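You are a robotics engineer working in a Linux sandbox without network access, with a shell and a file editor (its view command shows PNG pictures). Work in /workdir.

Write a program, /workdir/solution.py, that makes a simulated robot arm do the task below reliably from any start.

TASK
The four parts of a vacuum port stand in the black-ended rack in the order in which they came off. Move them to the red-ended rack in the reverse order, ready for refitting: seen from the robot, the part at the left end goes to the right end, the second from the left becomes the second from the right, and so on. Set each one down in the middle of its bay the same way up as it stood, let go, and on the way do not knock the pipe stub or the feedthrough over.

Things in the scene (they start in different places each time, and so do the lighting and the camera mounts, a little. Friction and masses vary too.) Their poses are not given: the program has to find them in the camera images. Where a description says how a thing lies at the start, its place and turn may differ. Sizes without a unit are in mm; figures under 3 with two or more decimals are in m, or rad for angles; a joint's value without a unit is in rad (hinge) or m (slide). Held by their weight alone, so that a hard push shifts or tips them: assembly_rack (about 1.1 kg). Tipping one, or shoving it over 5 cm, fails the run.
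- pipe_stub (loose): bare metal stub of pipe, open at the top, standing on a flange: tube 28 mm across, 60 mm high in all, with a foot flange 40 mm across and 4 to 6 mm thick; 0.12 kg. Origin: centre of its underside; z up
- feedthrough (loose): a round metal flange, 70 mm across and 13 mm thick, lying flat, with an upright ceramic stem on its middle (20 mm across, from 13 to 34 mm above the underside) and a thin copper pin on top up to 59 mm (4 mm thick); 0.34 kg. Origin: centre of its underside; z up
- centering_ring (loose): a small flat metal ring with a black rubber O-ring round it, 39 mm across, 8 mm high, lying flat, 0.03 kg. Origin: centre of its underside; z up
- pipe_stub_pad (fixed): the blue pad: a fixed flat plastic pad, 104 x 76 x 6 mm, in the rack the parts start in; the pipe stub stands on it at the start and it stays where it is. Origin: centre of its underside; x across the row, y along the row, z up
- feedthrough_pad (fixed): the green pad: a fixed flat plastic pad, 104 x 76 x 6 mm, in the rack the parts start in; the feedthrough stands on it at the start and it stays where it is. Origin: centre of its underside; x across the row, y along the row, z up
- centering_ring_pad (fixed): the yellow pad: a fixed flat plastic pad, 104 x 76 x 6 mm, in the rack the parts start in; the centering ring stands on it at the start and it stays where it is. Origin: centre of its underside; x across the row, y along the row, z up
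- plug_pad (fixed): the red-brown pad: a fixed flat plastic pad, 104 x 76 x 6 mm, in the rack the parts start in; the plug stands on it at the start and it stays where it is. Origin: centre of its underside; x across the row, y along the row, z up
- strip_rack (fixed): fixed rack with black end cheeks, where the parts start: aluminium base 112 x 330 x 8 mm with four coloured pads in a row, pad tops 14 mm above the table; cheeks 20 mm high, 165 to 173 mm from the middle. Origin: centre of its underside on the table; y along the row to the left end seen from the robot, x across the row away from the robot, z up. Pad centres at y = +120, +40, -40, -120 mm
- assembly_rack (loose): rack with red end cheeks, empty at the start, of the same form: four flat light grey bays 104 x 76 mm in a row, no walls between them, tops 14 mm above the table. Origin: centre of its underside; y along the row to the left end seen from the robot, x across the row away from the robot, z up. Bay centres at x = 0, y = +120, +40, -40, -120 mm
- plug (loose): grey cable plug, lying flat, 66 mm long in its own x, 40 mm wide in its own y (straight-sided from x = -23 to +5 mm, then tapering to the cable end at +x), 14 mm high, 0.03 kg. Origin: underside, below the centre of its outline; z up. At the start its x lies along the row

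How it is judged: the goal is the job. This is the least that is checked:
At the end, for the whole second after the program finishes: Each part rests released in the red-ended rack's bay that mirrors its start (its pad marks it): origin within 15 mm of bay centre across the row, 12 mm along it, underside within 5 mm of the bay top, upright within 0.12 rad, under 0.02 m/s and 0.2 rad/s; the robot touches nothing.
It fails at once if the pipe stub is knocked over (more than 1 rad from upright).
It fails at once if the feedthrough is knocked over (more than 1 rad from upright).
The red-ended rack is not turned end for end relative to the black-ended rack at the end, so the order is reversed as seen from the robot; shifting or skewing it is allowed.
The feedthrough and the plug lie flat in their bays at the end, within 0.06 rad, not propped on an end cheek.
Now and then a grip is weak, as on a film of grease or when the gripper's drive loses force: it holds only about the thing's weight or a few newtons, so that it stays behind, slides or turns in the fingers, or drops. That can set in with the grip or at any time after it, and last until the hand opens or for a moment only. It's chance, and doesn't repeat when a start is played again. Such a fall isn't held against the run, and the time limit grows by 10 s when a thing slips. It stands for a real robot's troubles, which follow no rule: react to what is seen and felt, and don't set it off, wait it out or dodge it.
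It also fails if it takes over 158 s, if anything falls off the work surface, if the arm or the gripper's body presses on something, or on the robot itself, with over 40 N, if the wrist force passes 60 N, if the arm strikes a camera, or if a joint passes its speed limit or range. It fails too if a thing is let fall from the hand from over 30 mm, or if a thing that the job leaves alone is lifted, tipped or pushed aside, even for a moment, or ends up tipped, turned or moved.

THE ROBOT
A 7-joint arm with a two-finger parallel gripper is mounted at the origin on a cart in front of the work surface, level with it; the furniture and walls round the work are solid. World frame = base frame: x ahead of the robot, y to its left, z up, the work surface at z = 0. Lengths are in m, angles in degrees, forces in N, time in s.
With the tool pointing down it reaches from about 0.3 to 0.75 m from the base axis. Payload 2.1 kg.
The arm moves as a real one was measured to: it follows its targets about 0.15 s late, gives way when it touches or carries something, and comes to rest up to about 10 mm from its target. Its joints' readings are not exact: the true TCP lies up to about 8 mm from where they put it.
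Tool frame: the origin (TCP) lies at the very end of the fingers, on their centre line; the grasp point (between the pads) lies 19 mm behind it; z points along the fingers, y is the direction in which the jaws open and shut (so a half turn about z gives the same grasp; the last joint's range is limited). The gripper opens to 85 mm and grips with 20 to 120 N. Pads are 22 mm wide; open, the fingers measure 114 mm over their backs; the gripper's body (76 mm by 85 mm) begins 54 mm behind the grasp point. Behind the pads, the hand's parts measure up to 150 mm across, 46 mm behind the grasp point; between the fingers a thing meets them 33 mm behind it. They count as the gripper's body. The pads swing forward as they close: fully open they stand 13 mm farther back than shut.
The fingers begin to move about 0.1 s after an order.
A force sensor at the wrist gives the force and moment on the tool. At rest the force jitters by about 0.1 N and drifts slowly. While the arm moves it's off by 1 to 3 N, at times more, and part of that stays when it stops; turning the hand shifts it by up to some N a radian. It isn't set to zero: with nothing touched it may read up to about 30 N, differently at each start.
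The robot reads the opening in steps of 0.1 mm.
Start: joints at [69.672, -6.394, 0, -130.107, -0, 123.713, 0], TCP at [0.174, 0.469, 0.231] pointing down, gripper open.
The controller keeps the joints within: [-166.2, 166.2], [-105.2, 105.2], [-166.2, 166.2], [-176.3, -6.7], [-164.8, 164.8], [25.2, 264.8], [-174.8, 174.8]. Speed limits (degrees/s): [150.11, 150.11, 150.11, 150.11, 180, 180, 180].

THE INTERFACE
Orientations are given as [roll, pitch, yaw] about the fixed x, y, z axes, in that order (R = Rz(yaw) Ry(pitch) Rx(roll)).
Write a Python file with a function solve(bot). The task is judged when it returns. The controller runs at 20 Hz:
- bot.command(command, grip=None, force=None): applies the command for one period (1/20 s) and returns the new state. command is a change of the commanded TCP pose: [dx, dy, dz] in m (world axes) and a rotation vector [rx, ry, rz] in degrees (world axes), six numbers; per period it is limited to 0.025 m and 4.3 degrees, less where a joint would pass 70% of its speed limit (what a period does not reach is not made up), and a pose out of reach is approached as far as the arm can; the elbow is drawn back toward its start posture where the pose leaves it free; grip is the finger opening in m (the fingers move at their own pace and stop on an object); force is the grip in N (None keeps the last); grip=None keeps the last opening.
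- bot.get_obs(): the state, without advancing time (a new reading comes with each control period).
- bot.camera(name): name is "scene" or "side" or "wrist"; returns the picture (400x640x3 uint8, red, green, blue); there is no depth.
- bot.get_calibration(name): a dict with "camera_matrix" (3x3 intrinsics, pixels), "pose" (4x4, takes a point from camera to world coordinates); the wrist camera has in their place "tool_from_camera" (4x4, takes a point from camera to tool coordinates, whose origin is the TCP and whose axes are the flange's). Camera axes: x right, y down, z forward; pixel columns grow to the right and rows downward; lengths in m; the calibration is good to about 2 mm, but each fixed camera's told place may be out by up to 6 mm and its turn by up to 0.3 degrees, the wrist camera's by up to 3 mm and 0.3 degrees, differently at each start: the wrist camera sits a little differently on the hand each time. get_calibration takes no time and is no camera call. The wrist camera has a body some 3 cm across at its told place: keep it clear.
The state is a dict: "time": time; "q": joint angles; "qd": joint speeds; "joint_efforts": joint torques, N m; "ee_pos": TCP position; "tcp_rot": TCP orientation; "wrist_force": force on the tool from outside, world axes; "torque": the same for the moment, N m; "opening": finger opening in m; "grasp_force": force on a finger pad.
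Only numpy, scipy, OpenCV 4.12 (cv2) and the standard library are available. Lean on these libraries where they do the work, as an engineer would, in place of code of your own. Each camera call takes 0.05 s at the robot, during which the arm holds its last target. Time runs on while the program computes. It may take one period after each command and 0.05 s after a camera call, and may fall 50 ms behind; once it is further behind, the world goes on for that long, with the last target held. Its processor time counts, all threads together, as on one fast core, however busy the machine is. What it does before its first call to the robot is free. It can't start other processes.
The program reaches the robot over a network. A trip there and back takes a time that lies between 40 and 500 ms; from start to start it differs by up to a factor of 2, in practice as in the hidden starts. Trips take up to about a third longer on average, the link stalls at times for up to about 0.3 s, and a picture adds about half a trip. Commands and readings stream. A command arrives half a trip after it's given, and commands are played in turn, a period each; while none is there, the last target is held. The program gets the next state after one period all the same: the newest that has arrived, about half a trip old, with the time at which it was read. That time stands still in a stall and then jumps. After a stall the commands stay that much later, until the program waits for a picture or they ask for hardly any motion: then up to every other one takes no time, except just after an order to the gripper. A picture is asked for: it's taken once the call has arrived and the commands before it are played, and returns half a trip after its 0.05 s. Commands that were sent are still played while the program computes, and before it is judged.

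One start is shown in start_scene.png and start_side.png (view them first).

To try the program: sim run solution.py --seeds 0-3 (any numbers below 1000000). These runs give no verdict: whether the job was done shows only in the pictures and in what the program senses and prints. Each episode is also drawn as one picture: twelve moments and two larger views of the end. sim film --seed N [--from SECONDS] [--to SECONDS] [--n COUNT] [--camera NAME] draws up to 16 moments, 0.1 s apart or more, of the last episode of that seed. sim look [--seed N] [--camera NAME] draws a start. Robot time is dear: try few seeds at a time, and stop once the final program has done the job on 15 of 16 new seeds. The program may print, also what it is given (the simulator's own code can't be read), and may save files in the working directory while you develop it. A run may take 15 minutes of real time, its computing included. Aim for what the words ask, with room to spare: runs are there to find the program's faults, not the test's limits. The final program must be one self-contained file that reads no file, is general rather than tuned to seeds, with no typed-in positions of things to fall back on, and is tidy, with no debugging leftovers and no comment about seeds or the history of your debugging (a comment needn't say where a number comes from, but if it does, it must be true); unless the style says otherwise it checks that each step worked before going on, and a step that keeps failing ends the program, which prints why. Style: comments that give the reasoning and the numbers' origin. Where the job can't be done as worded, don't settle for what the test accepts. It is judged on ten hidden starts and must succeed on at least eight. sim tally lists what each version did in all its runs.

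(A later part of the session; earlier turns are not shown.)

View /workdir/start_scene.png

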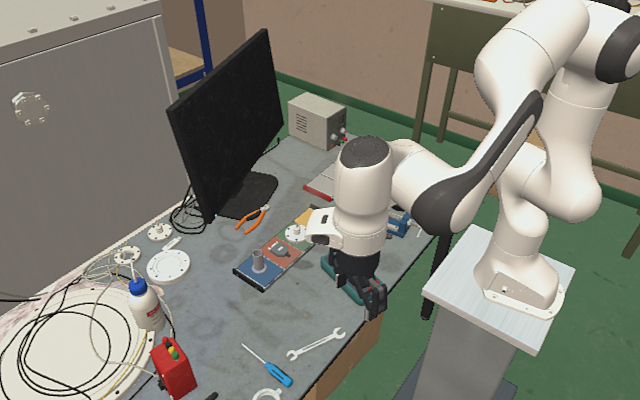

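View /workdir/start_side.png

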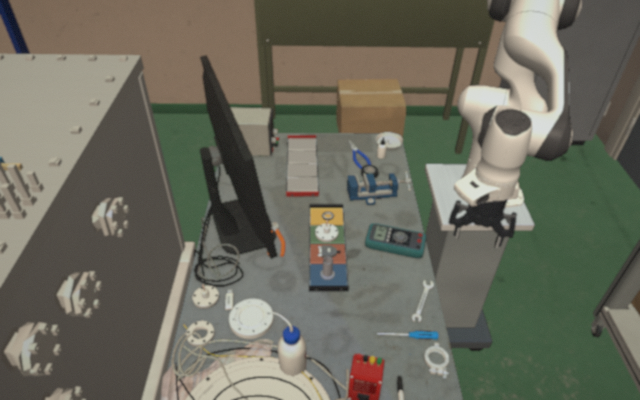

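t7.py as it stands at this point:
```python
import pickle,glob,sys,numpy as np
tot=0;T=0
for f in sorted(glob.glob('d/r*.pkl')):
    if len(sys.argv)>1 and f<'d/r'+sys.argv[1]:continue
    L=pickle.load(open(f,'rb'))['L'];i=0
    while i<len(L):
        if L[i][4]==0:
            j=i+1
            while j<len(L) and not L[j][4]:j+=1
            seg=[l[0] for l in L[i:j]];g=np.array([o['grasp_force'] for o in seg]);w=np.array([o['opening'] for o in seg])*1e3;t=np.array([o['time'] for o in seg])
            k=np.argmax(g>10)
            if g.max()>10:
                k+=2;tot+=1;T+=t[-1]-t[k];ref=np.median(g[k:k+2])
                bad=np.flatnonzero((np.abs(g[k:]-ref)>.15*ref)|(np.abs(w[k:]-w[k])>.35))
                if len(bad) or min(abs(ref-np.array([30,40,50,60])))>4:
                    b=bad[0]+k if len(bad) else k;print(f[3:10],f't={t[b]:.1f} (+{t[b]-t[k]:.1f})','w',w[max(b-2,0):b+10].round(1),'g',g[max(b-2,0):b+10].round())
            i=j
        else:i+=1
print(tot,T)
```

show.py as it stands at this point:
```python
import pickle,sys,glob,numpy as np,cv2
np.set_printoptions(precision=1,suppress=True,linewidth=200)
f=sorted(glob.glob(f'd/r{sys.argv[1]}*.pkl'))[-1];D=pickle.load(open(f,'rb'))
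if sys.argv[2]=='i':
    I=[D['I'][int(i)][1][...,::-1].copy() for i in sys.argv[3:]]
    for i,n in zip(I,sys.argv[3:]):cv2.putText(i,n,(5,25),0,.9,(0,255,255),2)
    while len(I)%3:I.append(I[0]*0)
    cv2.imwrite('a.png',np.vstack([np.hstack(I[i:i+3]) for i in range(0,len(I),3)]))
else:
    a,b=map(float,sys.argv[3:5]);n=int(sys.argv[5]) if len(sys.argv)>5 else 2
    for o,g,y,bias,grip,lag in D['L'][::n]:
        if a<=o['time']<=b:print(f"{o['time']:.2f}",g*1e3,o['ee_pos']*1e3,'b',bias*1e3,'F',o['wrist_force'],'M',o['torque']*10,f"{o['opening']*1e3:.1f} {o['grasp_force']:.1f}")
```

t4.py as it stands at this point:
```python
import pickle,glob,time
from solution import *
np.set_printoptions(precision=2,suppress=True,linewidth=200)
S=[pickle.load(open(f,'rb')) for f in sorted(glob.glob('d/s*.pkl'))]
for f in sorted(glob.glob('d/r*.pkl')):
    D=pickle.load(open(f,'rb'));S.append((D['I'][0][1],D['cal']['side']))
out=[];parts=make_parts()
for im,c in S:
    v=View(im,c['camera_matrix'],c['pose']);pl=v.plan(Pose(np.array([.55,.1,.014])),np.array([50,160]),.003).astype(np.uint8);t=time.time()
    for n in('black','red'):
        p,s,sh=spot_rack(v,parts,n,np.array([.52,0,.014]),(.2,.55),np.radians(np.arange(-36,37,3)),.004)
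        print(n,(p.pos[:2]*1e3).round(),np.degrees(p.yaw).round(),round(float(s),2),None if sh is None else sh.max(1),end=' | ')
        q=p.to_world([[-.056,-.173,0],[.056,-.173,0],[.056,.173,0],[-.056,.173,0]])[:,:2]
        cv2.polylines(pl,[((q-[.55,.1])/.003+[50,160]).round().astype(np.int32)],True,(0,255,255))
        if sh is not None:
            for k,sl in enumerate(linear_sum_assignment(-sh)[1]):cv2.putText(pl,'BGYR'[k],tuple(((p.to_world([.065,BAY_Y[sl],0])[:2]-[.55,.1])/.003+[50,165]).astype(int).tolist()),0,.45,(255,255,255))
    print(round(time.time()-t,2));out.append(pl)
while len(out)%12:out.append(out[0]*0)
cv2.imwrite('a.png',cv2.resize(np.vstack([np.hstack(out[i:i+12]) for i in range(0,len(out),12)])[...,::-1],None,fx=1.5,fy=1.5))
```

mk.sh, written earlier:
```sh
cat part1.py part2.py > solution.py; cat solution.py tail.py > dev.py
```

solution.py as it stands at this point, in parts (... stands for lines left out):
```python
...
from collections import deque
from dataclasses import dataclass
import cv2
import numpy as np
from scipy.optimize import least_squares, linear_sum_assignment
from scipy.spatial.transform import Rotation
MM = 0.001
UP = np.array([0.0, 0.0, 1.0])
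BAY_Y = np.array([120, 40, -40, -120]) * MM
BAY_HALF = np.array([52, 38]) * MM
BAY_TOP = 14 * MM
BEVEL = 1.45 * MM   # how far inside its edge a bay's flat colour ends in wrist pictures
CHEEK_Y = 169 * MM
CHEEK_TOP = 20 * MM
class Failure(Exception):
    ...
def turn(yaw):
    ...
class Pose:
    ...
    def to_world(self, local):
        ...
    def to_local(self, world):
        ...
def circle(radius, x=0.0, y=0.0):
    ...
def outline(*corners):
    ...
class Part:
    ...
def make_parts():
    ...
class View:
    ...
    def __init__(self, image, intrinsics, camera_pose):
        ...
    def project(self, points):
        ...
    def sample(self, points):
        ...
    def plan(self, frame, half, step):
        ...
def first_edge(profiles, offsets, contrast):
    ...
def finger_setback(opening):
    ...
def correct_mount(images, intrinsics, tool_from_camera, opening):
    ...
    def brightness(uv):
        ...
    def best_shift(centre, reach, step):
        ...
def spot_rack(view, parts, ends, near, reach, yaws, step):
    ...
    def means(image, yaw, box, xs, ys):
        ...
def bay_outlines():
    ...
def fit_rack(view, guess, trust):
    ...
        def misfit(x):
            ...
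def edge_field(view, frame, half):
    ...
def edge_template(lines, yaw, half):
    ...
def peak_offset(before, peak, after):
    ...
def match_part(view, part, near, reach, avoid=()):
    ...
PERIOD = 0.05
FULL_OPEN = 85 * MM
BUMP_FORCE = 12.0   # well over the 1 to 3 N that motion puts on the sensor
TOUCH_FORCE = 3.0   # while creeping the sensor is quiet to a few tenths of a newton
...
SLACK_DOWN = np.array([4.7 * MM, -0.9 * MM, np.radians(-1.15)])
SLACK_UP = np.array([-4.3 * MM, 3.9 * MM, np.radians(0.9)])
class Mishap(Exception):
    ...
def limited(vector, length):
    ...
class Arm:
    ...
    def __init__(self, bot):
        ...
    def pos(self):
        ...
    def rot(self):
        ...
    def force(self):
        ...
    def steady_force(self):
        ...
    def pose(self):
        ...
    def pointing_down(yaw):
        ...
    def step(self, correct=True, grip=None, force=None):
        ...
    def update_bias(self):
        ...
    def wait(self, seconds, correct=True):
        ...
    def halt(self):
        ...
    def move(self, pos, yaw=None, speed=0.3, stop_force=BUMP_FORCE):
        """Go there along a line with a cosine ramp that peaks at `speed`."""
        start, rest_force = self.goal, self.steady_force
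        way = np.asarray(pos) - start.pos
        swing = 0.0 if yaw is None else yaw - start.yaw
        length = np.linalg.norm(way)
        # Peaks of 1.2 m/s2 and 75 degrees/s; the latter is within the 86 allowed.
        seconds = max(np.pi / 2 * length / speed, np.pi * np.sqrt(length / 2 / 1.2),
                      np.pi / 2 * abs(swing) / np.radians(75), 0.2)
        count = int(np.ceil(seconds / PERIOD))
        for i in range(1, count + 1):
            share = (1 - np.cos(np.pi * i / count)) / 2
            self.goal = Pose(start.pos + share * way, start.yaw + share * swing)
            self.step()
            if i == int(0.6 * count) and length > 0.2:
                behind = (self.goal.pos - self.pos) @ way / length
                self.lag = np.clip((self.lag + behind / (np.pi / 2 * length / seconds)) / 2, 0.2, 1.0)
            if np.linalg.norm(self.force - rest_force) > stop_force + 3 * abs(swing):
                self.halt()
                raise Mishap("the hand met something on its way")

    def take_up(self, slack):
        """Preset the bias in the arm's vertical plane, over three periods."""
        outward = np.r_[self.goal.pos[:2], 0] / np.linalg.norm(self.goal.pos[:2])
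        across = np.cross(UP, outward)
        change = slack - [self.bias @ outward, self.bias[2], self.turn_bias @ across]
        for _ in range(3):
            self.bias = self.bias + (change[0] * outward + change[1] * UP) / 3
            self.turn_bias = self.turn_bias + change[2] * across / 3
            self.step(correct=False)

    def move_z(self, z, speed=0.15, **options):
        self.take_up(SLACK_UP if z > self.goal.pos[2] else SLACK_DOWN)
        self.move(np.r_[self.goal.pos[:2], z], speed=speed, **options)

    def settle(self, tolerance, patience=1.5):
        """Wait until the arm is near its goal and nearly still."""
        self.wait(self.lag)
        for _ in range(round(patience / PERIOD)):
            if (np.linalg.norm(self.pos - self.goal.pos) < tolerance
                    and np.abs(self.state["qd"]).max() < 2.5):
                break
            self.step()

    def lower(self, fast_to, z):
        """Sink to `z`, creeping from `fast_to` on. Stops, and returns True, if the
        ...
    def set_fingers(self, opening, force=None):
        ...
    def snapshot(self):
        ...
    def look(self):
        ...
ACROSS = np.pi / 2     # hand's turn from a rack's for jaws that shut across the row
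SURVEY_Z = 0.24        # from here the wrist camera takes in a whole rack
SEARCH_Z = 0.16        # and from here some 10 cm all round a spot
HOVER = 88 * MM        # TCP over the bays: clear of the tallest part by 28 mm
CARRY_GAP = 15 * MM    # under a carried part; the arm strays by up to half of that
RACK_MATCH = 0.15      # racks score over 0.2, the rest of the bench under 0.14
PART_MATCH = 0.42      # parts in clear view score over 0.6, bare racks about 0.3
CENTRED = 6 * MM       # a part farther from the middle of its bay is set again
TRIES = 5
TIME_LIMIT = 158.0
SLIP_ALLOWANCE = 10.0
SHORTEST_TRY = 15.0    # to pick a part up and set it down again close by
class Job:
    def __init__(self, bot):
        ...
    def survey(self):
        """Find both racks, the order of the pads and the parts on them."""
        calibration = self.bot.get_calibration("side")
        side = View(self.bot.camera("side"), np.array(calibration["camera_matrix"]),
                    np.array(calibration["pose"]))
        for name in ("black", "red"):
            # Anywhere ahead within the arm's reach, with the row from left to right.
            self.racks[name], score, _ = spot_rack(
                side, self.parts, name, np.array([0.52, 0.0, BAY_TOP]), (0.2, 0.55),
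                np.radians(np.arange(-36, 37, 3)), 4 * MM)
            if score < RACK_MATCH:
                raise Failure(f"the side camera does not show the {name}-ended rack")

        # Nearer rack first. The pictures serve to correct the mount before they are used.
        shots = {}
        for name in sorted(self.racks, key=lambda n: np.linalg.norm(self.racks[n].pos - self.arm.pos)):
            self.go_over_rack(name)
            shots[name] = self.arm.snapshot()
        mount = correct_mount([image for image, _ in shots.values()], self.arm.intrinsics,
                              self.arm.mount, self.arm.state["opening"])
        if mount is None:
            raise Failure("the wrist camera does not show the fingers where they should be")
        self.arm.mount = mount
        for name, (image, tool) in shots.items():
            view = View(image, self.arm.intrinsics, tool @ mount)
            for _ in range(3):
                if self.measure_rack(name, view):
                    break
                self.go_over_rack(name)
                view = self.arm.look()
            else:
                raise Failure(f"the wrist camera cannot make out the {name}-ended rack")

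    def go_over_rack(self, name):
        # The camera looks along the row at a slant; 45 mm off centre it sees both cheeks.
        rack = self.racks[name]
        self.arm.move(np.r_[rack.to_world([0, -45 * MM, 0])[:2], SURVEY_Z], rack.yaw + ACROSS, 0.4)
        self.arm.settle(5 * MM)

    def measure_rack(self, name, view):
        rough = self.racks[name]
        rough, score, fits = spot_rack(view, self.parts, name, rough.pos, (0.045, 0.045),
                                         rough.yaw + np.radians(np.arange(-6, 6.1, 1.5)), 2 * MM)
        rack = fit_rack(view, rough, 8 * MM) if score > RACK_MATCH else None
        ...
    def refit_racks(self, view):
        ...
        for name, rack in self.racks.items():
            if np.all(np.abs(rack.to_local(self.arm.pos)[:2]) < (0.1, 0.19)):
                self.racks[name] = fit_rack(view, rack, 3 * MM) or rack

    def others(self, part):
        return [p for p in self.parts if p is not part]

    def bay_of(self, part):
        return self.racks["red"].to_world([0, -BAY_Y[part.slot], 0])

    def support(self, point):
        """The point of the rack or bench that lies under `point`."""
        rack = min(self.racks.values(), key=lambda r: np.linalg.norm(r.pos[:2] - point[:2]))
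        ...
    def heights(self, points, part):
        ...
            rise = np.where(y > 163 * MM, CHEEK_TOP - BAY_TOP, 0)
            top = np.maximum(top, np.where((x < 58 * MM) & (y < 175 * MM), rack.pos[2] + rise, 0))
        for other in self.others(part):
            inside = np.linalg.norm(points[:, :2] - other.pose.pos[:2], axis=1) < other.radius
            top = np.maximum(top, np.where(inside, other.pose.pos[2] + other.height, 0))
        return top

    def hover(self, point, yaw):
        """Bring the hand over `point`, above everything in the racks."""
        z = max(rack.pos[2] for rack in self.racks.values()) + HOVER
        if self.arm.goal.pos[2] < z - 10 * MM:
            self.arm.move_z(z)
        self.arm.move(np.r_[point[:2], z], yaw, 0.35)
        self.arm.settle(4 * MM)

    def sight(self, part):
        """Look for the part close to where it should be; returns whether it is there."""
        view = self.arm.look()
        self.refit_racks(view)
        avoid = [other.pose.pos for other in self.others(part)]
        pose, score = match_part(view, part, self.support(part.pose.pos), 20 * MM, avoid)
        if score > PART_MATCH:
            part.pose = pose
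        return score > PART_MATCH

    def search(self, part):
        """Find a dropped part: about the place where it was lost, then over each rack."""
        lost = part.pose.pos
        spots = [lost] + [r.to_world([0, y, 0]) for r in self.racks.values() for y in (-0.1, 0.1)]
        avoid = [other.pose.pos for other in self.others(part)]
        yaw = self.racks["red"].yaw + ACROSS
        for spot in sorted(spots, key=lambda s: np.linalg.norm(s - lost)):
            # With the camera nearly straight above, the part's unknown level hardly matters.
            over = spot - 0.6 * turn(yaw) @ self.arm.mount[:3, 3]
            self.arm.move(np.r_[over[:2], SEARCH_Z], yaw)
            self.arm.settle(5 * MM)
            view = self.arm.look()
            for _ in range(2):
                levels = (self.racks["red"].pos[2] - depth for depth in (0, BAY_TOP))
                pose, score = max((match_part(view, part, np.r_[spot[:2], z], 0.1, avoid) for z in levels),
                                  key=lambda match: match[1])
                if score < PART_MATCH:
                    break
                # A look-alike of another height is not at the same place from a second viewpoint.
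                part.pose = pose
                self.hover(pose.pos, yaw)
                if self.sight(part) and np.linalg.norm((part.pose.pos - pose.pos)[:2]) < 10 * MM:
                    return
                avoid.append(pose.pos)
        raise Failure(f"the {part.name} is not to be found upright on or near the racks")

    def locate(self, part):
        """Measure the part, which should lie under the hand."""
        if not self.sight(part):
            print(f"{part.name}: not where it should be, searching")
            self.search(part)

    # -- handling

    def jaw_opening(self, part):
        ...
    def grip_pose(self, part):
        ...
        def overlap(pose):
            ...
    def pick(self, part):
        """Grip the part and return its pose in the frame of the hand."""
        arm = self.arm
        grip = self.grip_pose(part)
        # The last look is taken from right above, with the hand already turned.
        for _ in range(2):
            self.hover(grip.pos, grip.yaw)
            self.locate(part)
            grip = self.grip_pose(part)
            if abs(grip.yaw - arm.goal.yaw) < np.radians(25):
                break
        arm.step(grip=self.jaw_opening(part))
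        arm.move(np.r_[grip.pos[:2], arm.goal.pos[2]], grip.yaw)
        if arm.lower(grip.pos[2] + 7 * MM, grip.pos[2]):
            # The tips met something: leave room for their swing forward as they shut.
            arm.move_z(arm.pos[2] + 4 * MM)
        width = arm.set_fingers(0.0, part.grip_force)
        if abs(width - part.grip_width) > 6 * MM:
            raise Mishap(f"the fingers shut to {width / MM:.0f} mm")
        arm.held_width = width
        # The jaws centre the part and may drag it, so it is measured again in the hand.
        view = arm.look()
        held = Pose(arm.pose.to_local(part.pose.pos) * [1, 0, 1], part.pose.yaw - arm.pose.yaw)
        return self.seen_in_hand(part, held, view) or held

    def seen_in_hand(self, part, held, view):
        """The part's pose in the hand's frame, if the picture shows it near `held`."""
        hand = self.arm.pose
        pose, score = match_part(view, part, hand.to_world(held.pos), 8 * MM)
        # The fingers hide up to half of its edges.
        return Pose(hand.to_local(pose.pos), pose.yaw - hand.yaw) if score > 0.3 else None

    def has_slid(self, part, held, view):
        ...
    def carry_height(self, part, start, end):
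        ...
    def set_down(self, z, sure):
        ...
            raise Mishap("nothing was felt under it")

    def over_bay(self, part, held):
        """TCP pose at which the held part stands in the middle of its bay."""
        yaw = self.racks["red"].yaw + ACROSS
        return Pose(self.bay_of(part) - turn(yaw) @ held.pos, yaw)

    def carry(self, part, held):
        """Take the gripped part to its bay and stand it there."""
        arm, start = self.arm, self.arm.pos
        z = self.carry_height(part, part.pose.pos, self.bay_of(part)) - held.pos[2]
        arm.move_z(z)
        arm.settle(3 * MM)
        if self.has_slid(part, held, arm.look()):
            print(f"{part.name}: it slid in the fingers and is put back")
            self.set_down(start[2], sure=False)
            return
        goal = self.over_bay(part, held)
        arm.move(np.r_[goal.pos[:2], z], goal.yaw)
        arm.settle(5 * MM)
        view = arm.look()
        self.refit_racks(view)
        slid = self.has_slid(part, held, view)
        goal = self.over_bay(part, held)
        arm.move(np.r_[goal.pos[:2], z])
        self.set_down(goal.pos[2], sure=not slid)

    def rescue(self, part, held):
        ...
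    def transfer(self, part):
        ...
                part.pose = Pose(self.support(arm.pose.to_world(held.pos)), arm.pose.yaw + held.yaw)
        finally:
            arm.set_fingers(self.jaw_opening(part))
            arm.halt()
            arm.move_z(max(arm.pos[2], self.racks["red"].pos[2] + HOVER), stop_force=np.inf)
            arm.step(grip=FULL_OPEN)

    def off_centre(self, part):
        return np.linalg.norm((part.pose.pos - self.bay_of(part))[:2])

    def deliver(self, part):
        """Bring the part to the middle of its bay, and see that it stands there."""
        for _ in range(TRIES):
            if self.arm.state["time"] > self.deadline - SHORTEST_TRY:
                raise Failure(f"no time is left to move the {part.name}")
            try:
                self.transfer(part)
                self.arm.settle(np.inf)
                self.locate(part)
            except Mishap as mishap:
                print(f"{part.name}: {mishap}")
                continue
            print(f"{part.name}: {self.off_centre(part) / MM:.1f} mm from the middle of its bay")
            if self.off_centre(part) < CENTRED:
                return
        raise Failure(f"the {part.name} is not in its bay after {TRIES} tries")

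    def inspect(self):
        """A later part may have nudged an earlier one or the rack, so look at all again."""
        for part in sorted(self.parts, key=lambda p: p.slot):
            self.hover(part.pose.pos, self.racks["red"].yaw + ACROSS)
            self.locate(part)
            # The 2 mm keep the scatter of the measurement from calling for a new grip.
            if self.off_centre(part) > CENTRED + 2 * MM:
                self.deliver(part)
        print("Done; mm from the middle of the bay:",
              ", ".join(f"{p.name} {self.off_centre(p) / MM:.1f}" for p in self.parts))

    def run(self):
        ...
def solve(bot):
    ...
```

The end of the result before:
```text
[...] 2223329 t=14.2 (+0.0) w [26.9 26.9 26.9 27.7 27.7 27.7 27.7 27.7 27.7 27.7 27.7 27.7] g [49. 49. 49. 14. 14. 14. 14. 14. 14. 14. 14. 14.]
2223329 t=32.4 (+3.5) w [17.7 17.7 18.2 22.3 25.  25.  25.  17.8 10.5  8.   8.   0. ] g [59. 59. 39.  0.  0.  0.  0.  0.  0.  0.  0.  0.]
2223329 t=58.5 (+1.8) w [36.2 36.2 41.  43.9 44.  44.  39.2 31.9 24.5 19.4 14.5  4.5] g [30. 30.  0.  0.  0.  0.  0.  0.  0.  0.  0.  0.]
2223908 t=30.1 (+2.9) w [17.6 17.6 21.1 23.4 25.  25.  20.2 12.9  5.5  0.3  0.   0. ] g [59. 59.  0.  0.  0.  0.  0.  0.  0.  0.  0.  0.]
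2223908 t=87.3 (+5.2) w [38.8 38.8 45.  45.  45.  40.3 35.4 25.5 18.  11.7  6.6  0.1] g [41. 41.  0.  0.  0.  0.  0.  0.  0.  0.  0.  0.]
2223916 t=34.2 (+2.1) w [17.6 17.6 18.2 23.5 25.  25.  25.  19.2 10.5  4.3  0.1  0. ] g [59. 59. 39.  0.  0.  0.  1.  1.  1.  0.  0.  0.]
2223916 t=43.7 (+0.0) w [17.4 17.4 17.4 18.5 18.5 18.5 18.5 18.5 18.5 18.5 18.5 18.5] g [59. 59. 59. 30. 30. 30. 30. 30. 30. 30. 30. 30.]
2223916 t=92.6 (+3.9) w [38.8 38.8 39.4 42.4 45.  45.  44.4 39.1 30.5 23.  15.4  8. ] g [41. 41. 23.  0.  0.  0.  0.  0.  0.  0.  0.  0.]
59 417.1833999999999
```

```bash
cd /workdir; python3 - <<'E'
s=open('part2.py').read()
def rep(a,b,new):
    global s
    i=s.index(a);j=s.index(b,i) if b else len(s);s=s[:i]+new+s[j:]
def sub(a,b):
    global s
    assert s.count(a)==1,a;s=s.replace(a,b)
sub('''            if np.linalg.norm(self.force - rest_force) > stop_force + 3 * abs(swing):
''','''            # Turning the hand shifts the reading too; a single high one may be a jolt.
            pushes = np.linalg.norm(np.array(self.recent_forces)[-2:] - rest_force, axis=1)
            if pushes.min() > stop_force + 3 * abs(swing):
''')
sub('''    def bay_of(self''','''    def taken_places(self, part, view):
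        """Where the other parts are, and where their round edges would pass for those
        of a round `part`: in line with the camera, but at that part's height."""
        places = []
        for other in self.others(part):
            places.append(other.pose.pos)
            if not part.period:
                mine = view.centre[2] - other.pose.pos[2] - max(part.edges) * MM
                theirs = view.centre[2] - other.pose.pos[2] - max(other.edges) * MM
                places.append(view.centre + (other.pose.pos - view.centre) * mine / theirs)
        return places

    def bay_of(self''')
sub('''        avoid = [other.pose.pos for other in self.others(part)]
        pose, score = match_part(view, part, self.support(part.pose.pos), 20 * MM, avoid)
''','''        pose, score = match_part(view, part, self.support(part.pose.pos), 20 * MM,
                                 self.taken_places(part, view))
''')
sub('''then over each rack."""''','''then along the racks."""''')
sub('''        avoid = [other.pose.pos for other in self.others(part)]
        yaw''','''        spots.append((self.racks["black"].pos + self.racks["red"].pos) / 2)
        rejected = []
        yaw''')
sub('''                levels = (self''','''                avoid = self.taken_places(part, view) + rejected
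                levels = (self''')
sub("avoid.append(pose.pos)","rejected.append(pose.pos)")
sub('''    def locate(self, part):
        """Measure the part, which should lie under the hand."""
''','''    def locate(self, part, yaw):
        """Go over the part and measure it."""
        self.hover(part.pose.pos, yaw)
''')
sub('''            self.hover(grip.pos, grip.yaw)
            self.locate(part)
''','''            self.locate(part, grip.yaw)
''')
rep("        width = arm.set_fingers(0.0, part.grip_force)","    def seen_in_hand",'''        for _ in range(3):
            width = arm.set_fingers(0.0, part.grip_force)
            if abs(width - part.grip_width) > 6 * MM:
                raise Mishap(f"the fingers shut to {width / MM:.0f} mm")
            # The jaws centre the part and may drag it, so it is measured again in the hand.
            view = arm.look()
            held = Pose(arm.pose.to_local(part.pose.pos) * [1, 0, 1], part.pose.yaw - arm.pose.yaw)
            held = self.seen_in_hand(part, held, view) or held
            if self.grip_is_firm(part):
                arm.held_width = width
                return held
            print(f"{part.name}: the pads press with only {arm.state['grasp_force']:.0f} N, gripping again")
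            arm.set_fingers(self.jaw_opening(part))
        raise Mishap("the grip stays weak")

    def grip_is_firm(self, part):
        """A sound grip reads within a tenth of the force asked for."""
        return self.arm.state["grasp_force"] > 0.75 * part.grip_force

''')
rep("    def carry(self","    def off_centre",'''    def lift(self, part, held):
        """Raise the part to its carrying height. If it does not come along as it was
        gripped, put it back and return False."""
        arm, start = self.arm, self.arm.pos
        try:
            arm.move_z(self.carry_height(part, part.pose.pos, self.bay_of(part)) - held.pos[2])
            arm.settle(3 * MM)
            if self.has_slid(part, held, arm.look()):
                raise Mishap("it slid in the fingers")
            if not self.grip_is_firm(part):
                raise Mishap("the grip has weakened")
            return True
        except Mishap as mishap:
            print(f"{part.name}: {mishap}")
        if self.still_hangs():
            self.set_down(start[2], sure=False)
        return False

    def still_hangs(self):
        """After a mishap: whether the fingers hold anything, if only the feedthrough's pin."""
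        if self.arm.set_fingers(0.0) > 1.5 * MM:
            return True
        self.deadline += SLIP_ALLOWANCE
        return False

    def carry(self, part, held):
        """Take the lifted part to its bay and stand it there."""
        arm, z = self.arm, self.arm.goal.pos[2]
        goal = self.over_bay(part, held)
        arm.move(np.r_[goal.pos[:2], z], goal.yaw)
        arm.settle(5 * MM)
        view = arm.look()
        self.refit_racks(view)
        slid = self.has_slid(part, held, view)
        goal = self.over_bay(part, held)
        arm.move(np.r_[goal.pos[:2], z])
        self.set_down(goal.pos[2], sure=not slid)

    def carry_gently(self, part, held):
        """Take a badly held part to its bay, with room below for it to hang lower."""
        arm, goal = self.arm, self.over_bay(part, held)
        z = self.carry_height(part, arm.pos * [1, 1, 0], self.bay_of(part)) + part.height
        arm.move_z(z, stop_force=2 * BUMP_FORCE)
        arm.move(np.r_[goal.pos[:2], z], goal.yaw, 0.15)
        arm.settle(3 * MM)
        self.set_down(goal.pos[2], sure=False)

    def note_place(self, part, held):
        """Take the part to be under the hand."""
        hand = self.arm.pose
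        part.pose = Pose(self.support(hand.to_world(held.pos)), hand.yaw + held.yaw)

    def transfer(self, part):
        """One try at moving the part; it ends with the hand open and raised."""
        arm = self.arm
        try:
            held = self.pick(part)
            if not self.lift(part, held):
                return
            try:
                self.carry(part, held)
            except Mishap as mishap:
                print(f"{part.name}: {mishap}")
                self.note_place(part, held)
                if not self.still_hangs():
                    return
                self.carry_gently(part, held)
            self.note_place(part, held)
        finally:
            arm.set_fingers(self.jaw_opening(part))
            arm.halt()
            arm.move_z(max(arm.pos[2], self.hover_height()), stop_force=3 * BUMP_FORCE)
            arm.step(grip=FULL_OPEN)

''')
sub('''    def hover(self, point, yaw):
        """Bring the hand over `point`, above everything in the racks."""
        z = max(rack.pos[2] for rack in self.racks.values()) + HOVER
''','''    def hover_height(self):
        return max(rack.pos[2] for rack in self.racks.values()) + HOVER

    def hover(self, point, yaw):
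        """Bring the hand over `point`, above everything in the racks."""
        z = self.hover_height()
''')
sub('''                self.arm.settle(np.inf)
                self.locate(part)
''','''                self.locate(part, self.arm.goal.yaw)
''')
rep("        for part in sorted(self.parts, key=lambda p: p.slot)","    def run",'''        report = []
        for part in sorted(self.parts, key=lambda p: p.slot):
            self.locate(part, self.racks["red"].yaw + ACROSS)
            # The 2 mm keep the scatter of the measurement from calling for a new grip.
            if self.off_centre(part) > CENTRED + 2 * MM:
                self.deliver(part)
            report.append(f"{part.name} {self.off_centre(part) / MM:.1f}")
        print("Done; mm from the middle of the bay:", ", ".join(report))

''')
open('part2.py','w').write(s)
E
sh mk.sh; python3 -m pyflakes solution.py 2>/dev/null; sim run dev.py --seeds 32-39 2>&1 | grep -v drawn
```

```text
seed 32: ran (83.84 s, 2.07 s of it while the program computed)
  peaks (forces smoothed over 0.04 s; joint_speed as a share of its limit): {'wrist_N': 8.71, 'joint_speed': 0.35}
  printed:
      23.9 pipe stub: 2.3 mm from the middle of its bay
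      36.9 feedthrough: 3.6 mm from the middle of its bay
      56.5 centering ring: 3.6 mm from the middle of its bay
      75.7 plug: 1.0 mm from the middle of its bay
      82.4 Done; mm from the middle of the bay: feedthrough 3.6, plug 1.0, pipe stub 2.3, centering ring 3.7
    log d/r2226486_2210 slots [2, 0, 3, 1]
seed 33: ran (85.41 s, 2.04 s of it while the program computed)
  peaks (forces smoothed over 0.04 s; joint_speed as a share of its limit): {'wrist_N': 9.92, 'joint_speed': 0.34}
  printed:
      22.5 pipe stub: 2.9 mm from the middle of its bay
      30.9 feedthrough: the pads press with only 14 N, gripping again
      44.6 feedthrough: 2.8 mm from the middle of its bay
      59.1 centering ring: 1.9 mm from the middle of its bay
      77.1 plug: 1.2 mm from the middle of its bay
      84.0 Done; mm from the middle of the bay: centering ring 1.9, plug 1.2, pipe stub 3.0, feedthrough 2.7
    log d/r2226407_2212 slots [2, 3, 0, 1]
seed 34: ran (91.53 s, 1.94 s of it while the program computed)
  peaks (forces smoothed over 0.04 s; joint_speed as a share of its limit): {'wrist_N': 9.23, 'joint_speed': 0.58}
  printed:
      17.1 pipe stub: the pads press with only 6 N, gripping again
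      27.7 pipe stub: 2.1 mm from the middle of its bay
      48.4 feedthrough: 0.7 mm from the middle of its bay
      65.2 centering ring: 0.7 mm from the middle of its bay
      81.5 plug: 0.7 mm from the middle of its bay
      90.1 Done; mm from the middle of the bay: feedthrough 0.8, pipe stub 2.0, centering ring 0.8, plug 0.8
    log d/r2226508_2215 slots [1, 0, 2, 3]
seed 35: ran (91.84 s, 2.25 s of it while the program computed)
  peaks (forces smoothed over 0.04 s; joint_speed as a share of its limit): {'wrist_N': 7.94, 'joint_speed': 0.35}
  printed:
      22.5 pipe stub: 2.3 mm from the middle of its bay
      29.1 feedthrough: the pads press with only 23 N, gripping again
      42.1 feedthrough: 1.5 mm from the middle of its bay
      56.8 centering ring: 1.5 mm from the middle of its bay
      65.1 plug: the pads press with only 2 N, gripping again
      66.7 plug: the pads press with only 14 N, gripping again
      82.2 plug: 2.7 mm from the middle of its bay
      90.4 Done; mm from the middle of the bay: centering ring 1.5, pipe stub 2.0, feedthrough 1.4, plug 2.8
    log d/r2226590_2213 slots [1, 2, 0, 3]
seed 36: ran (87.83 s, 1.88 s of it while the program computed)
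  peaks (forces smoothed over 0.04 s; joint_speed as a share of its limit): {'wrist_N': 7.29, 'joint_speed': 0.57}
  printed:
      28.1 pipe stub: 1.6 mm from the middle of its bay
      44.6 feedthrough: 1.0 mm from the middle of its bay
      62.4 centering ring: 2.5 mm from the middle of its bay
      78.5 plug: 1.7 mm from the middle of its bay
      86.4 Done; mm from the middle of the bay: pipe stub 1.7, centering ring 2.5, feedthrough 1.0, plug 1.7
    log d/r2227940_2254 slots [0, 2, 1, 3]
seed 37: ran (81.5 s, 1.96 s of it while the program computed)
  peaks (forces smoothed over 0.04 s; joint_speed as a share of its limit): {'wrist_N': 8.64, 'joint_speed': 0.3}
  printed:
      19.5 pipe stub: 1.4 mm from the middle of its bay
      35.0 feedthrough: 1.9 mm from the middle of its bay
      55.0 centering ring: 3.7 mm from the middle of its bay
      73.3 plug: 0.2 mm from the middle of its bay
      80.1 Done; mm from the middle of the bay: pipe stub 1.5, plug 0.3, feedthrough 1.9, centering ring 3.6
    log d/r2227954_2262 slots [0, 2, 3, 1]
seed 38: ran (88.15 s, 2.13 s of it while the program computed)
  peaks (forces smoothed over 0.04 s; joint_speed as a share of its limit): {'wrist_N': 6.88, 'joint_speed': 0.58}
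  printed:
      29.6 pipe stub: 2.0 mm from the middle of its bay
      37.4 feedthrough: the pads press with only 12 N, gripping again
      47.2 feedthrough: 0.9 mm from the middle of its bay
      61.1 centering ring: 1.0 mm from the middle of its bay
      80.6 plug: 1.3 mm from the middle of its bay
      86.7 Done; mm from the middle of the bay: pipe stub 2.0, plug 1.3, feedthrough 1.0, centering ring 1.0
    log d/r2228024_2265 slots [0, 2, 3, 1]
seed 39: ran (85.03 s, 2.06 s of it while the program computed)
  peaks (forces smoothed over 0.04 s; joint_speed as a share of its limit): {'wrist_N': 7.15, 'joint_speed': 0.31}
  printed:
      24.1 pipe stub: 1.2 mm from the middle of its bay
      41.0 feedthrough: 0.9 mm from the middle of its bay
      58.4 centering ring: 4.3 mm from the middle of its bay
      66.1 plug: the pads press with only 3 N, gripping again
      77.0 plug: 1.3 mm from the middle of its bay
      83.6 Done; mm from the middle of the bay: plug 1.3, feedthrough 0.9, pipe stub 1.1, centering ring 4.4
    log d/r2228145_2280 slots [2, 1, 3, 0]
8 run
```

```bash
cd /workdir; python3 t7.py 2226; grep -A14 -E "match centering ring .* reach 0.02" d/r2228145*.txt | sed -n 1,16p; python3 show.py 2228145 l 53.5 58 2; cat d/r222[678]*.txt | grep -E "mount|None"
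```

```bash
cd /workdir; ls -t pics | head -3; cp pics/$(ls -t pics | grep '_38.png' | head -1) b.png
```

View /workdir/b.png

```text
2226486 t=53.9 (+9.8) w [36.4 36.4 36.4 36.4 36.4 36.4 36.4 36.4 36.4] g [30. 30. 38. 31. 33. 33. 34. 34. 35.]
39 248.78359999999998
   7.6 [2] match centering ring 0.93 reach 0.02 at [ 611.2 -206.6   17.4] d [-5.7  1.2  0. ] 0.0
   7.9 [2] match plug 0.77 reach 0.02 at [637.5  28.5  17.4] d [ 2.9 -3.1  0. ] 179.4
   9.5 [3] rack [627.5 -84.3  18.5] -4.0 d [1.8 3.8 1.1]
   9.5 [3] match pipe stub 0.76 reach 0.02 at [ 627.3 -124.1   18.5] d [1.7 3.4 0. ] 0.0
  12.0 [3] creep False z-target 1.4 xy err [ 0.3 -0.1] rot [179.9   0.   86.1] lag 0.26
  12.7 [3] fingers 26.9 [ 629.  -124.4   36.6] gf 49
  13.0 [4] match pipe stub 0.76 reach 0.008 at [ 629.1 -123.8   18.5] d [0.1 0.4 0. ] 0.0
  14.8 [5] match pipe stub 0.76 reach 0.008 at [ 624.7 -122.6   91.9] d [0.3 0.2 0. ] 0.0
  19.4 [6] rack [523.  330.6  18.1] -5.3 d [-1.8  3.  -0.7]
  19.4 [6] match pipe stub 0.74 reach 0.008 at [531.3 370.2  88.8] d [-0.   0.4  0. ] 0.0
  21.9 [6] creep True z-target 25.5 xy err [-0. -0.] rot [180.   -0.   84.6] lag 0.25
  22.5 [6] fingers 58.0 [526.5 369.9  36.7] gf 0
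  24.1 [7] rack [523.1 330.   18.7] -5.3 d [ 0.1 -0.5  0.7]
  24.1 [7] match pipe stub 0.74 reach 0.02 at [527.1 368.7  18.7] d [ 0.5 -1.7  0. ] 0.0
  24.1 [7] >> pipe stub: 1.2 mm from the middle of its bay
--
53.68 [534.2 447.8  95.4] [539.7 449.3  93.6] b [ 1.9 -0.3  0.6] F [-9.   9.3 -3.6] M [-0.9 -0.5  1.2] 36.4 30.0
53.79 [533.3 447.9  95.4] [539.7 449.2  93.5] b [ 0.7 -0.7  1. ] F [-8.9  9.3 -3.5] M [-0.9 -0.6  1.1] 36.4 30.0
53.89 [533.3 447.9  95.4] [539.6 449.3  93.5] b [ 2.8  1.3 -0.2] F [-8.8  9.2 -3.6] M [-0.9 -0.6  1.2] 36.4 30.0
53.98 [533.3 447.9  95. ] [538.9 449.4  93. ] b [ 4.1  2.4 -0.9] F [-8.8  9.4 -3.8] M [-0.6 -0.6  1.2] 36.4 30.0
54.08 [533.3 447.9  92.3] [538.1 449.3  91.8] b [ 2.8  2.  -0.2] F [-9.   9.4 -3.7] M [-1.  -0.2  1.1] 36.4 30.0
54.18 [533.3 447.9  87. ] [538.8 449.9  90.1] b [ 1.5  1.6 -0.2] F [-9.1  9.3 -3.3] M [-0.8 -0.6  1.2] 36.4 30.0
54.28 [533.3 447.9  79.7] [538.6 449.9  88.3] b [ 0.2  1.1 -0.2] F [-8.7  9.7 -3.2] M [-0.9 -0.6  1.1] 36.4 30.0
54.39 [533.3 447.9  70.9] [537.4 449.3  84.8] b [-1.1  0.6 -0.2] F [-8.9  9.7 -3. ] M [-0.7 -0.7  1.1] 36.4 30.0
54.48 [533.3 447.9  61.3] [535.3 448.1  79.8] b [-2.   0.3 -0.2] F [-8.6 10.  -3.4] M [-1.  -0.5  1.2] 36.4 30.0
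54.58 [533.3 447.9  51.7] [532.5 446.   73.1] b [-2.3  0.4 -0.2] F [-9.5  9.7 -3.7] M [-0.9 -0.4  1.2] 36.4 30.0
54.67 [533.3 447.9  42.9] [529.8 444.1  66.4] b [-1.9  1.  -0.2] F [-9.2  9.5 -3.3] M [-1.1 -0.4  1.1] 36.4 30.0
54.79 [533.3 447.9  35.6] [527.6 442.7  56.6] b [-0.8  2.1 -0.2] F [-9.1  9.1 -3.6] M [-1.3 -0.4  1.2] 36.4 30.0
54.89 [533.3 447.9  30.3] [527.1 442.5  47.3] b [ 0.5  3.4 -0.2] F [-8.8  9.4 -3.2] M [-1.1 -0.3  1.2] 36.4 30.0
54.99 [533.3 447.9  27.6] [527.3 442.8  38.6] b [ 1.8  4.7 -0.2] F [-9.1  9.2 -3.1] M [-1.1 -0.5  1.2] 36.4 30.0
55.09 [533.3 447.9  27.3] [527.5 443.2  31.8] b [ 3.1  6.  -0.2] F [-9.3  9.2 -3.7] M [-1.4 -0.4  1.3] 36.4 30.0
55.19 [533.3 447.9  27.3] [528.6 444.3  28.3] b [ 4.4  7.2 -0.2] F [-9.2  9.4 -3.7] M [-1.3 -0.4  1.2] 36.4 30.0
55.28 [533.3 447.9  26.4] [530.4 446.   28. ] b [ 5.6  8.  -0.2] F [-9.   9.5 -3.5] M [-1.3 -0.5  1.2] 36.4 30.0
55.39 [533.3 447.9  24.6] [532.8 448.3  29. ] b [ 6.1  8.3 -0.4] F [-8.9  9.2 -2.9] M [-1.2 -0.5  1.2] 36.4 30.0
55.49 [533.3 447.9  22.8] [534.6 449.8  29.4] b [ 6.2  8.1 -0.6] F [-8.7  9.3 -3.1] M [-1.2 -0.6  1.2] 36.4 30.0
55.59 [533.3 447.9  21. ] [535.4 450.5  27.8] b [ 5.8  7.5 -0.6] F [-8.9  9.2 -3.3] M [-1.2 -0.5  1.3] 36.4 30.0
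55.69 [533.3 447.9  19.2] [535.7 450.4  25. ] b [ 5.2  6.9 -0.6] F [-9.5  9.1 -3.7] M [-1.2 -0.5  1.1] 36.4 30.0
55.78 [533.3 447.9  17.4] [535.7 450.2  22.4] b [ 4.5  6.2 -0.6] F [-8.7  9.2 -3.8] M [-1.4 -0.5  1.2] 36.4 30.0
55.89 [533.3 447.9  15.6] [535.7 450.   20.6] b [ 3.9  5.6 -0.6] F [-10.4   8.1  -1.2] M [-4.   3.4  1.2] 36.4 30.1
55.99 [533.3 447.9  13.8] [535.8 450.1  20.5] b [ 3.6  5.3 -0.6] F [-9.2  9.3 -1. ] M [-1.4  0.1  1. ] 36.4 30.2
56.09 [533.3 447.9  12. ] [535.8 450.   20.4] b [ 3.6  5.3 -0.6] F [-9.   9.1  0.6] M [-1.4  0.5  1.1] 36.4 30.3
56.17 [535.8 450.   20.4] [535.7 450.   20.4] b [0.6 2.8 0.8] F [-9.1  9.1  1.9] M [-1.8  0.7  1.1] 36.4 30.4
56.27 [535.8 450.   20.4] [535.8 450.1  20.4] b [-1.   1.5  1.5] F [-9.8  8.3  2.2] M [-3.6  2.7  1.1] 36.4 30.4
56.38 [535.8 450.   20.4] [536.3 450.5  21. ] b [-1.   1.5  1.5] F [-8.9  9.5 -3.2] M [-1.1 -0.5  1.1] 36.4 30.0
56.49 [535.8 450.   20.4] [536.3 450.5  21. ] b [-1.   1.5  1.5] F [-8.8  9.3 -2.7] M [-1.2 -0.7  1.1] 43.5 0.0
56.58 [535.8 450.   20.4] [536.2 450.6  20.9] b [-1.   1.5  1.5] F [-9.   9.4 -2.9] M [-1.  -0.6  1.1] 55.7 0.0
56.68 [535.8 450.   20.4] [536.2 450.6  20.9] b [-1.   1.5  1.5] F [-8.9  9.3 -2.9] M [-1.2 -0.5  1.2] 61.0 0.0
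56.79 [536.2 450.5  20.9] [536.2 450.5  20.9] b [-2.1  0.5  2.3] F [-9.1  9.3 -3.2] M [-1.2 -0.5  1.1] 61.0 0.0
56.89 [536.2 450.5  20.9] [536.2 450.5  20.9] b [-4.4 -1.4  3.9] F [-9.1  9.3 -3.1] M [-1.3 -0.4  1. ] 61.0 0.0
56.99 [536.2 450.5  23.5] [536.2 450.6  20.9] b [-4.4 -1.4  3.9] F [-9.1  9.2 -3.1] M [-1.1 -0.5  1.2] 61.0 0.0
57.08 [536.2 450.5  30.9] [535.5 450.1  21.1] b [-4.4 -1.4  3.9] F [-9.   9.2 -3.2] M [-1.3 -0.3  1.2] 61.0 0.0
57.18 [536.2 450.5  42.3] [535.3 450.   22.1] b [-4.2 -1.3  3.9] F [-9.3  9.4 -3.7] M [-1.3 -0.4  1.2] 61.0 0.0
57.29 [536.2 450.5  56.3] [536.5 450.8  26. ] b [-4.  -1.2  3.9] F [-9.   9.4 -4.5] M [-1.3 -0.5  1.3] 61.0 0.0
57.39 [536.2 450.5  71.2] [538.  451.9  34.7] b [-4.1 -1.3  3.9] F [-8.6 10.  -4.5] M [-1.2 -0.5  1.2] 61.0 0.0
57.48 [536.2 450.5  85.2] [539.2 452.8  47.4] b [-4.7 -1.7  3.9] F [-8.8  9.3 -3.7] M [-1.1 -0.7  1.2] 61.0 0.0
57.59 [536.2 450.5  96.6] [539.8 453.3  65.5] b [-5.6 -2.4  3.9] F [-8.3  9.3 -3. ] M [-1.1 -0.6  1.3] 61.0 0.0
57.69 [536.2 450.5 104. ] [539.2 452.8  81.9] b [-6.5 -3.1  3.9] F [-7.6 10.1 -2.6] M [-1.3 -0.6  1.2] 61.0 0.0
57.79 [536.2 450.5 106.6] [538.2 451.9  95.6] b [-7.2 -3.6  3.9] F [-8.4  8.8 -2.3] M [-1.1 -0.5  1.1] 61.0 0.0
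57.89 [536.2 450.7 106.6] [537.  451.1 105. ] b [-7.6 -3.9  3.9] F [-8.7  8.9 -2.5] M [-1.1 -0.5  1.1] 61.0 0.0
57.98 [536.1 451.5 106.6] [536.2 450.5 109. ] b [-7.8 -4.   3.9] F [-9.2  9.5 -2.7] M [-1.2 -0.6  1.2] 61.0 0.0
   7.9 [2] mount [4.7 0.9 0.4]
   7.4 [2] mount [2.4 0.5 1.8]
   8.1 [2] mount [ 0.5 -0.   1.5]
   8.2 [2] mount [ 0.   1.7 -1.1]
   7.8 [2] mount [ 2.4  2.2 -0.3]
   7.4 [2] mount [ 1.1  0.2 -0.8]
   8.2 [2] mount [-0.2  1.5  1.5]
   7.5 [2] mount [3.2 2.4 1. ]
```

```text
film_49_39.png
film_49_38.png
film_49_37.png
```

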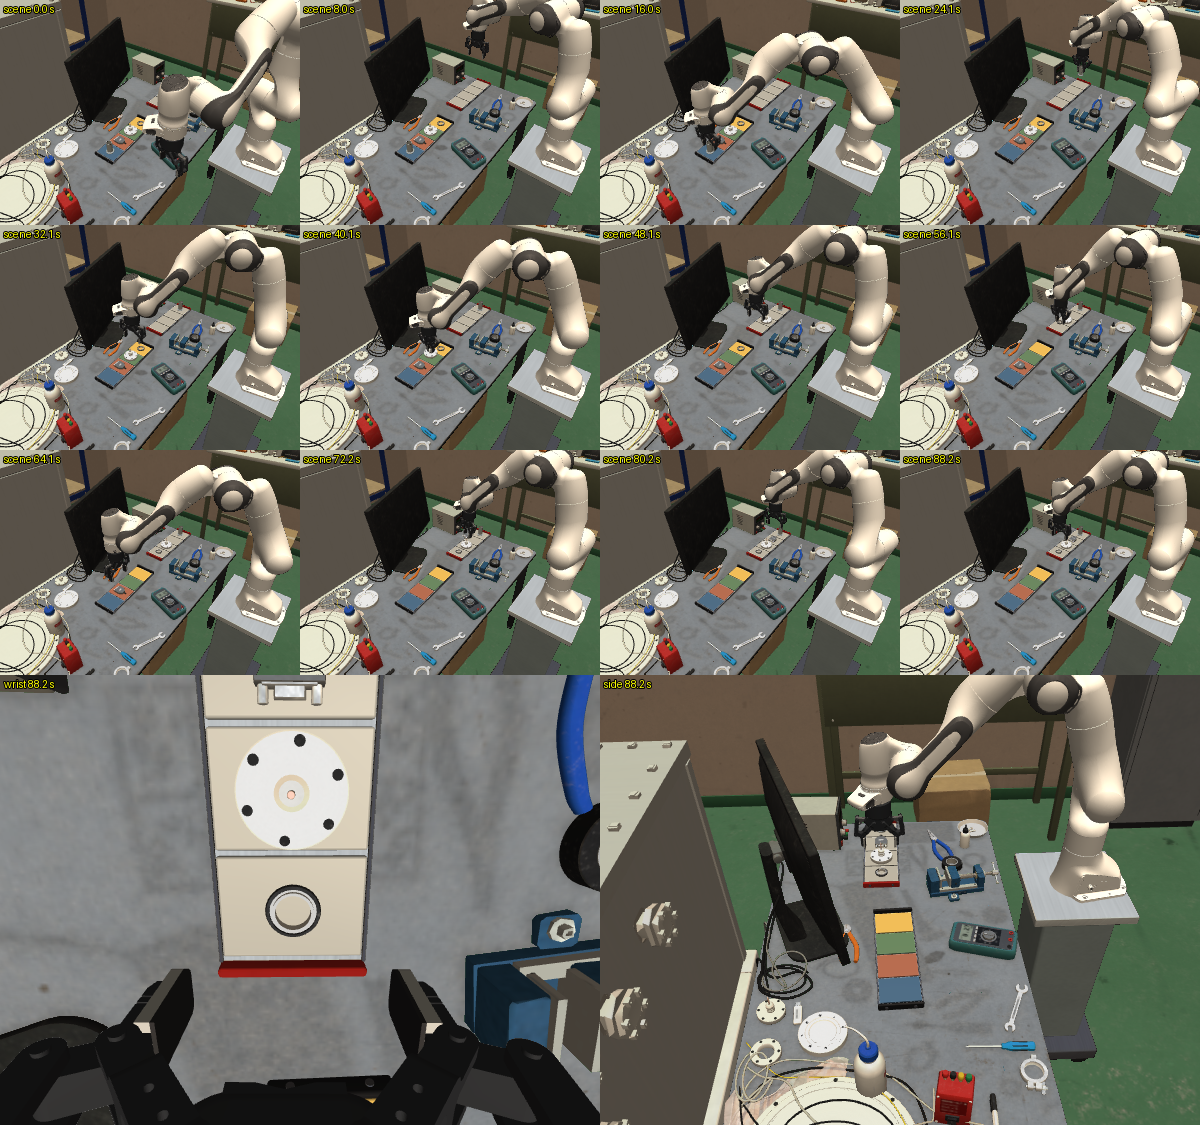

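```bash
cd /workdir; cat > t8.py <<'E'
import pickle,glob,re
from solution import *
np.set_printoptions(precision=3,suppress=True)
D=pickle.load(open('d/p1_0.pkl','rb'));c=D['cal']['wrist']
def P(k):
    im,o=D['S'][k];W=np.eye(4);W[:3,:3]=Rotation.from_euler('xyz',o['tcp_rot'],degrees=True).as_matrix();W[:3,3]=o['ee_pos'];return View(im,c['camera_matrix'],W@c['tool_from_camera']).projection
for a,b in(((131,4),(50,92)),((133,29),(57,128)),((140,56),(66,160)),((137,106),(66,213))):
    x=cv2.triangulatePoints(P(2),P(3),np.array(a,float),np.array(b,float));print((x[:3]/x[3]).ravel())
best=[]
for f in glob.glob('d/r222[678]*.pkl'):
    L=pickle.load(open(f,'rb'))['L'];p=np.array([l[0]['ee_pos'] for l in L]);m=(p[:,1]<-.15)&(p[:,2]<.07);n=p[:,1]>.3
    print(f,p[m][p[m,0].argmax()],p[n][p[n,0].argmax()])
    if '2228145' in f:print([ (i,im[2]['ee_pos']) for i,im in enumerate(pickle.load(open(f,'rb'))['I']) if im[2]['ee_pos'][1]<-.17])
E
python3 t8.py; python3 t4.py | tr -d '[]' | awk '{for(i=1;i<=NF;i++)if($i=="black"||$i=="red"){x=$(i+1);y=$(i+2);a=$(i+3)*3.1416/180; if(y<100)print "R",x+120*sin(a),y-120; else print "L",x,y,x-120*sin(a)}}' | sort -k1,1 -k2,2nr | awk '{c[$1]++} c[$1]<6'
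```

```text
[ 0.702 -0.286  0.029]
[ 0.7   -0.265  0.034]
[ 0.699 -0.244  0.035]
[ 0.718 -0.201  0.022]
d/r2226508_2215.pkl [ 0.578 -0.282  0.065] [0.542 0.314 0.109]
d/r2227954_2262.pkl [ 0.57  -0.217  0.058] [0.561 0.309 0.103]
d/r2226407_2212.pkl [ 0.594 -0.264  0.064] [0.558 0.313 0.105]
d/r2226590_2213.pkl [ 0.619 -0.297  0.053] [0.562 0.314 0.109]
d/r2227940_2254.pkl [ 0.587 -0.248  0.067] [0.512 0.398 0.104]
d/r2228024_2265.pkl [ 0.595 -0.211  0.061] [0.561 0.331 0.061]
d/r2226486_2210.pkl [ 0.604 -0.281  0.019] [0.549 0.31  0.103]
d/r2228145_2280.pkl [ 0.616 -0.205  0.061] [0.573 0.312 0.107]
[(13, array([ 0.614, -0.207,  0.105])), (14, array([ 0.613, -0.205,  0.02 ])), (15, array([ 0.61 , -0.203,  0.095]))]
L 564. 356. 564
L 558. 350. 564.28
L 558. 350. 564.28
L 556. 303. 562.28
L 555. 318. 548.72
R 620.72 -210
R 604.772 -284
R 604.28 -160
R 601.772 -288
R 601.772 -288
```

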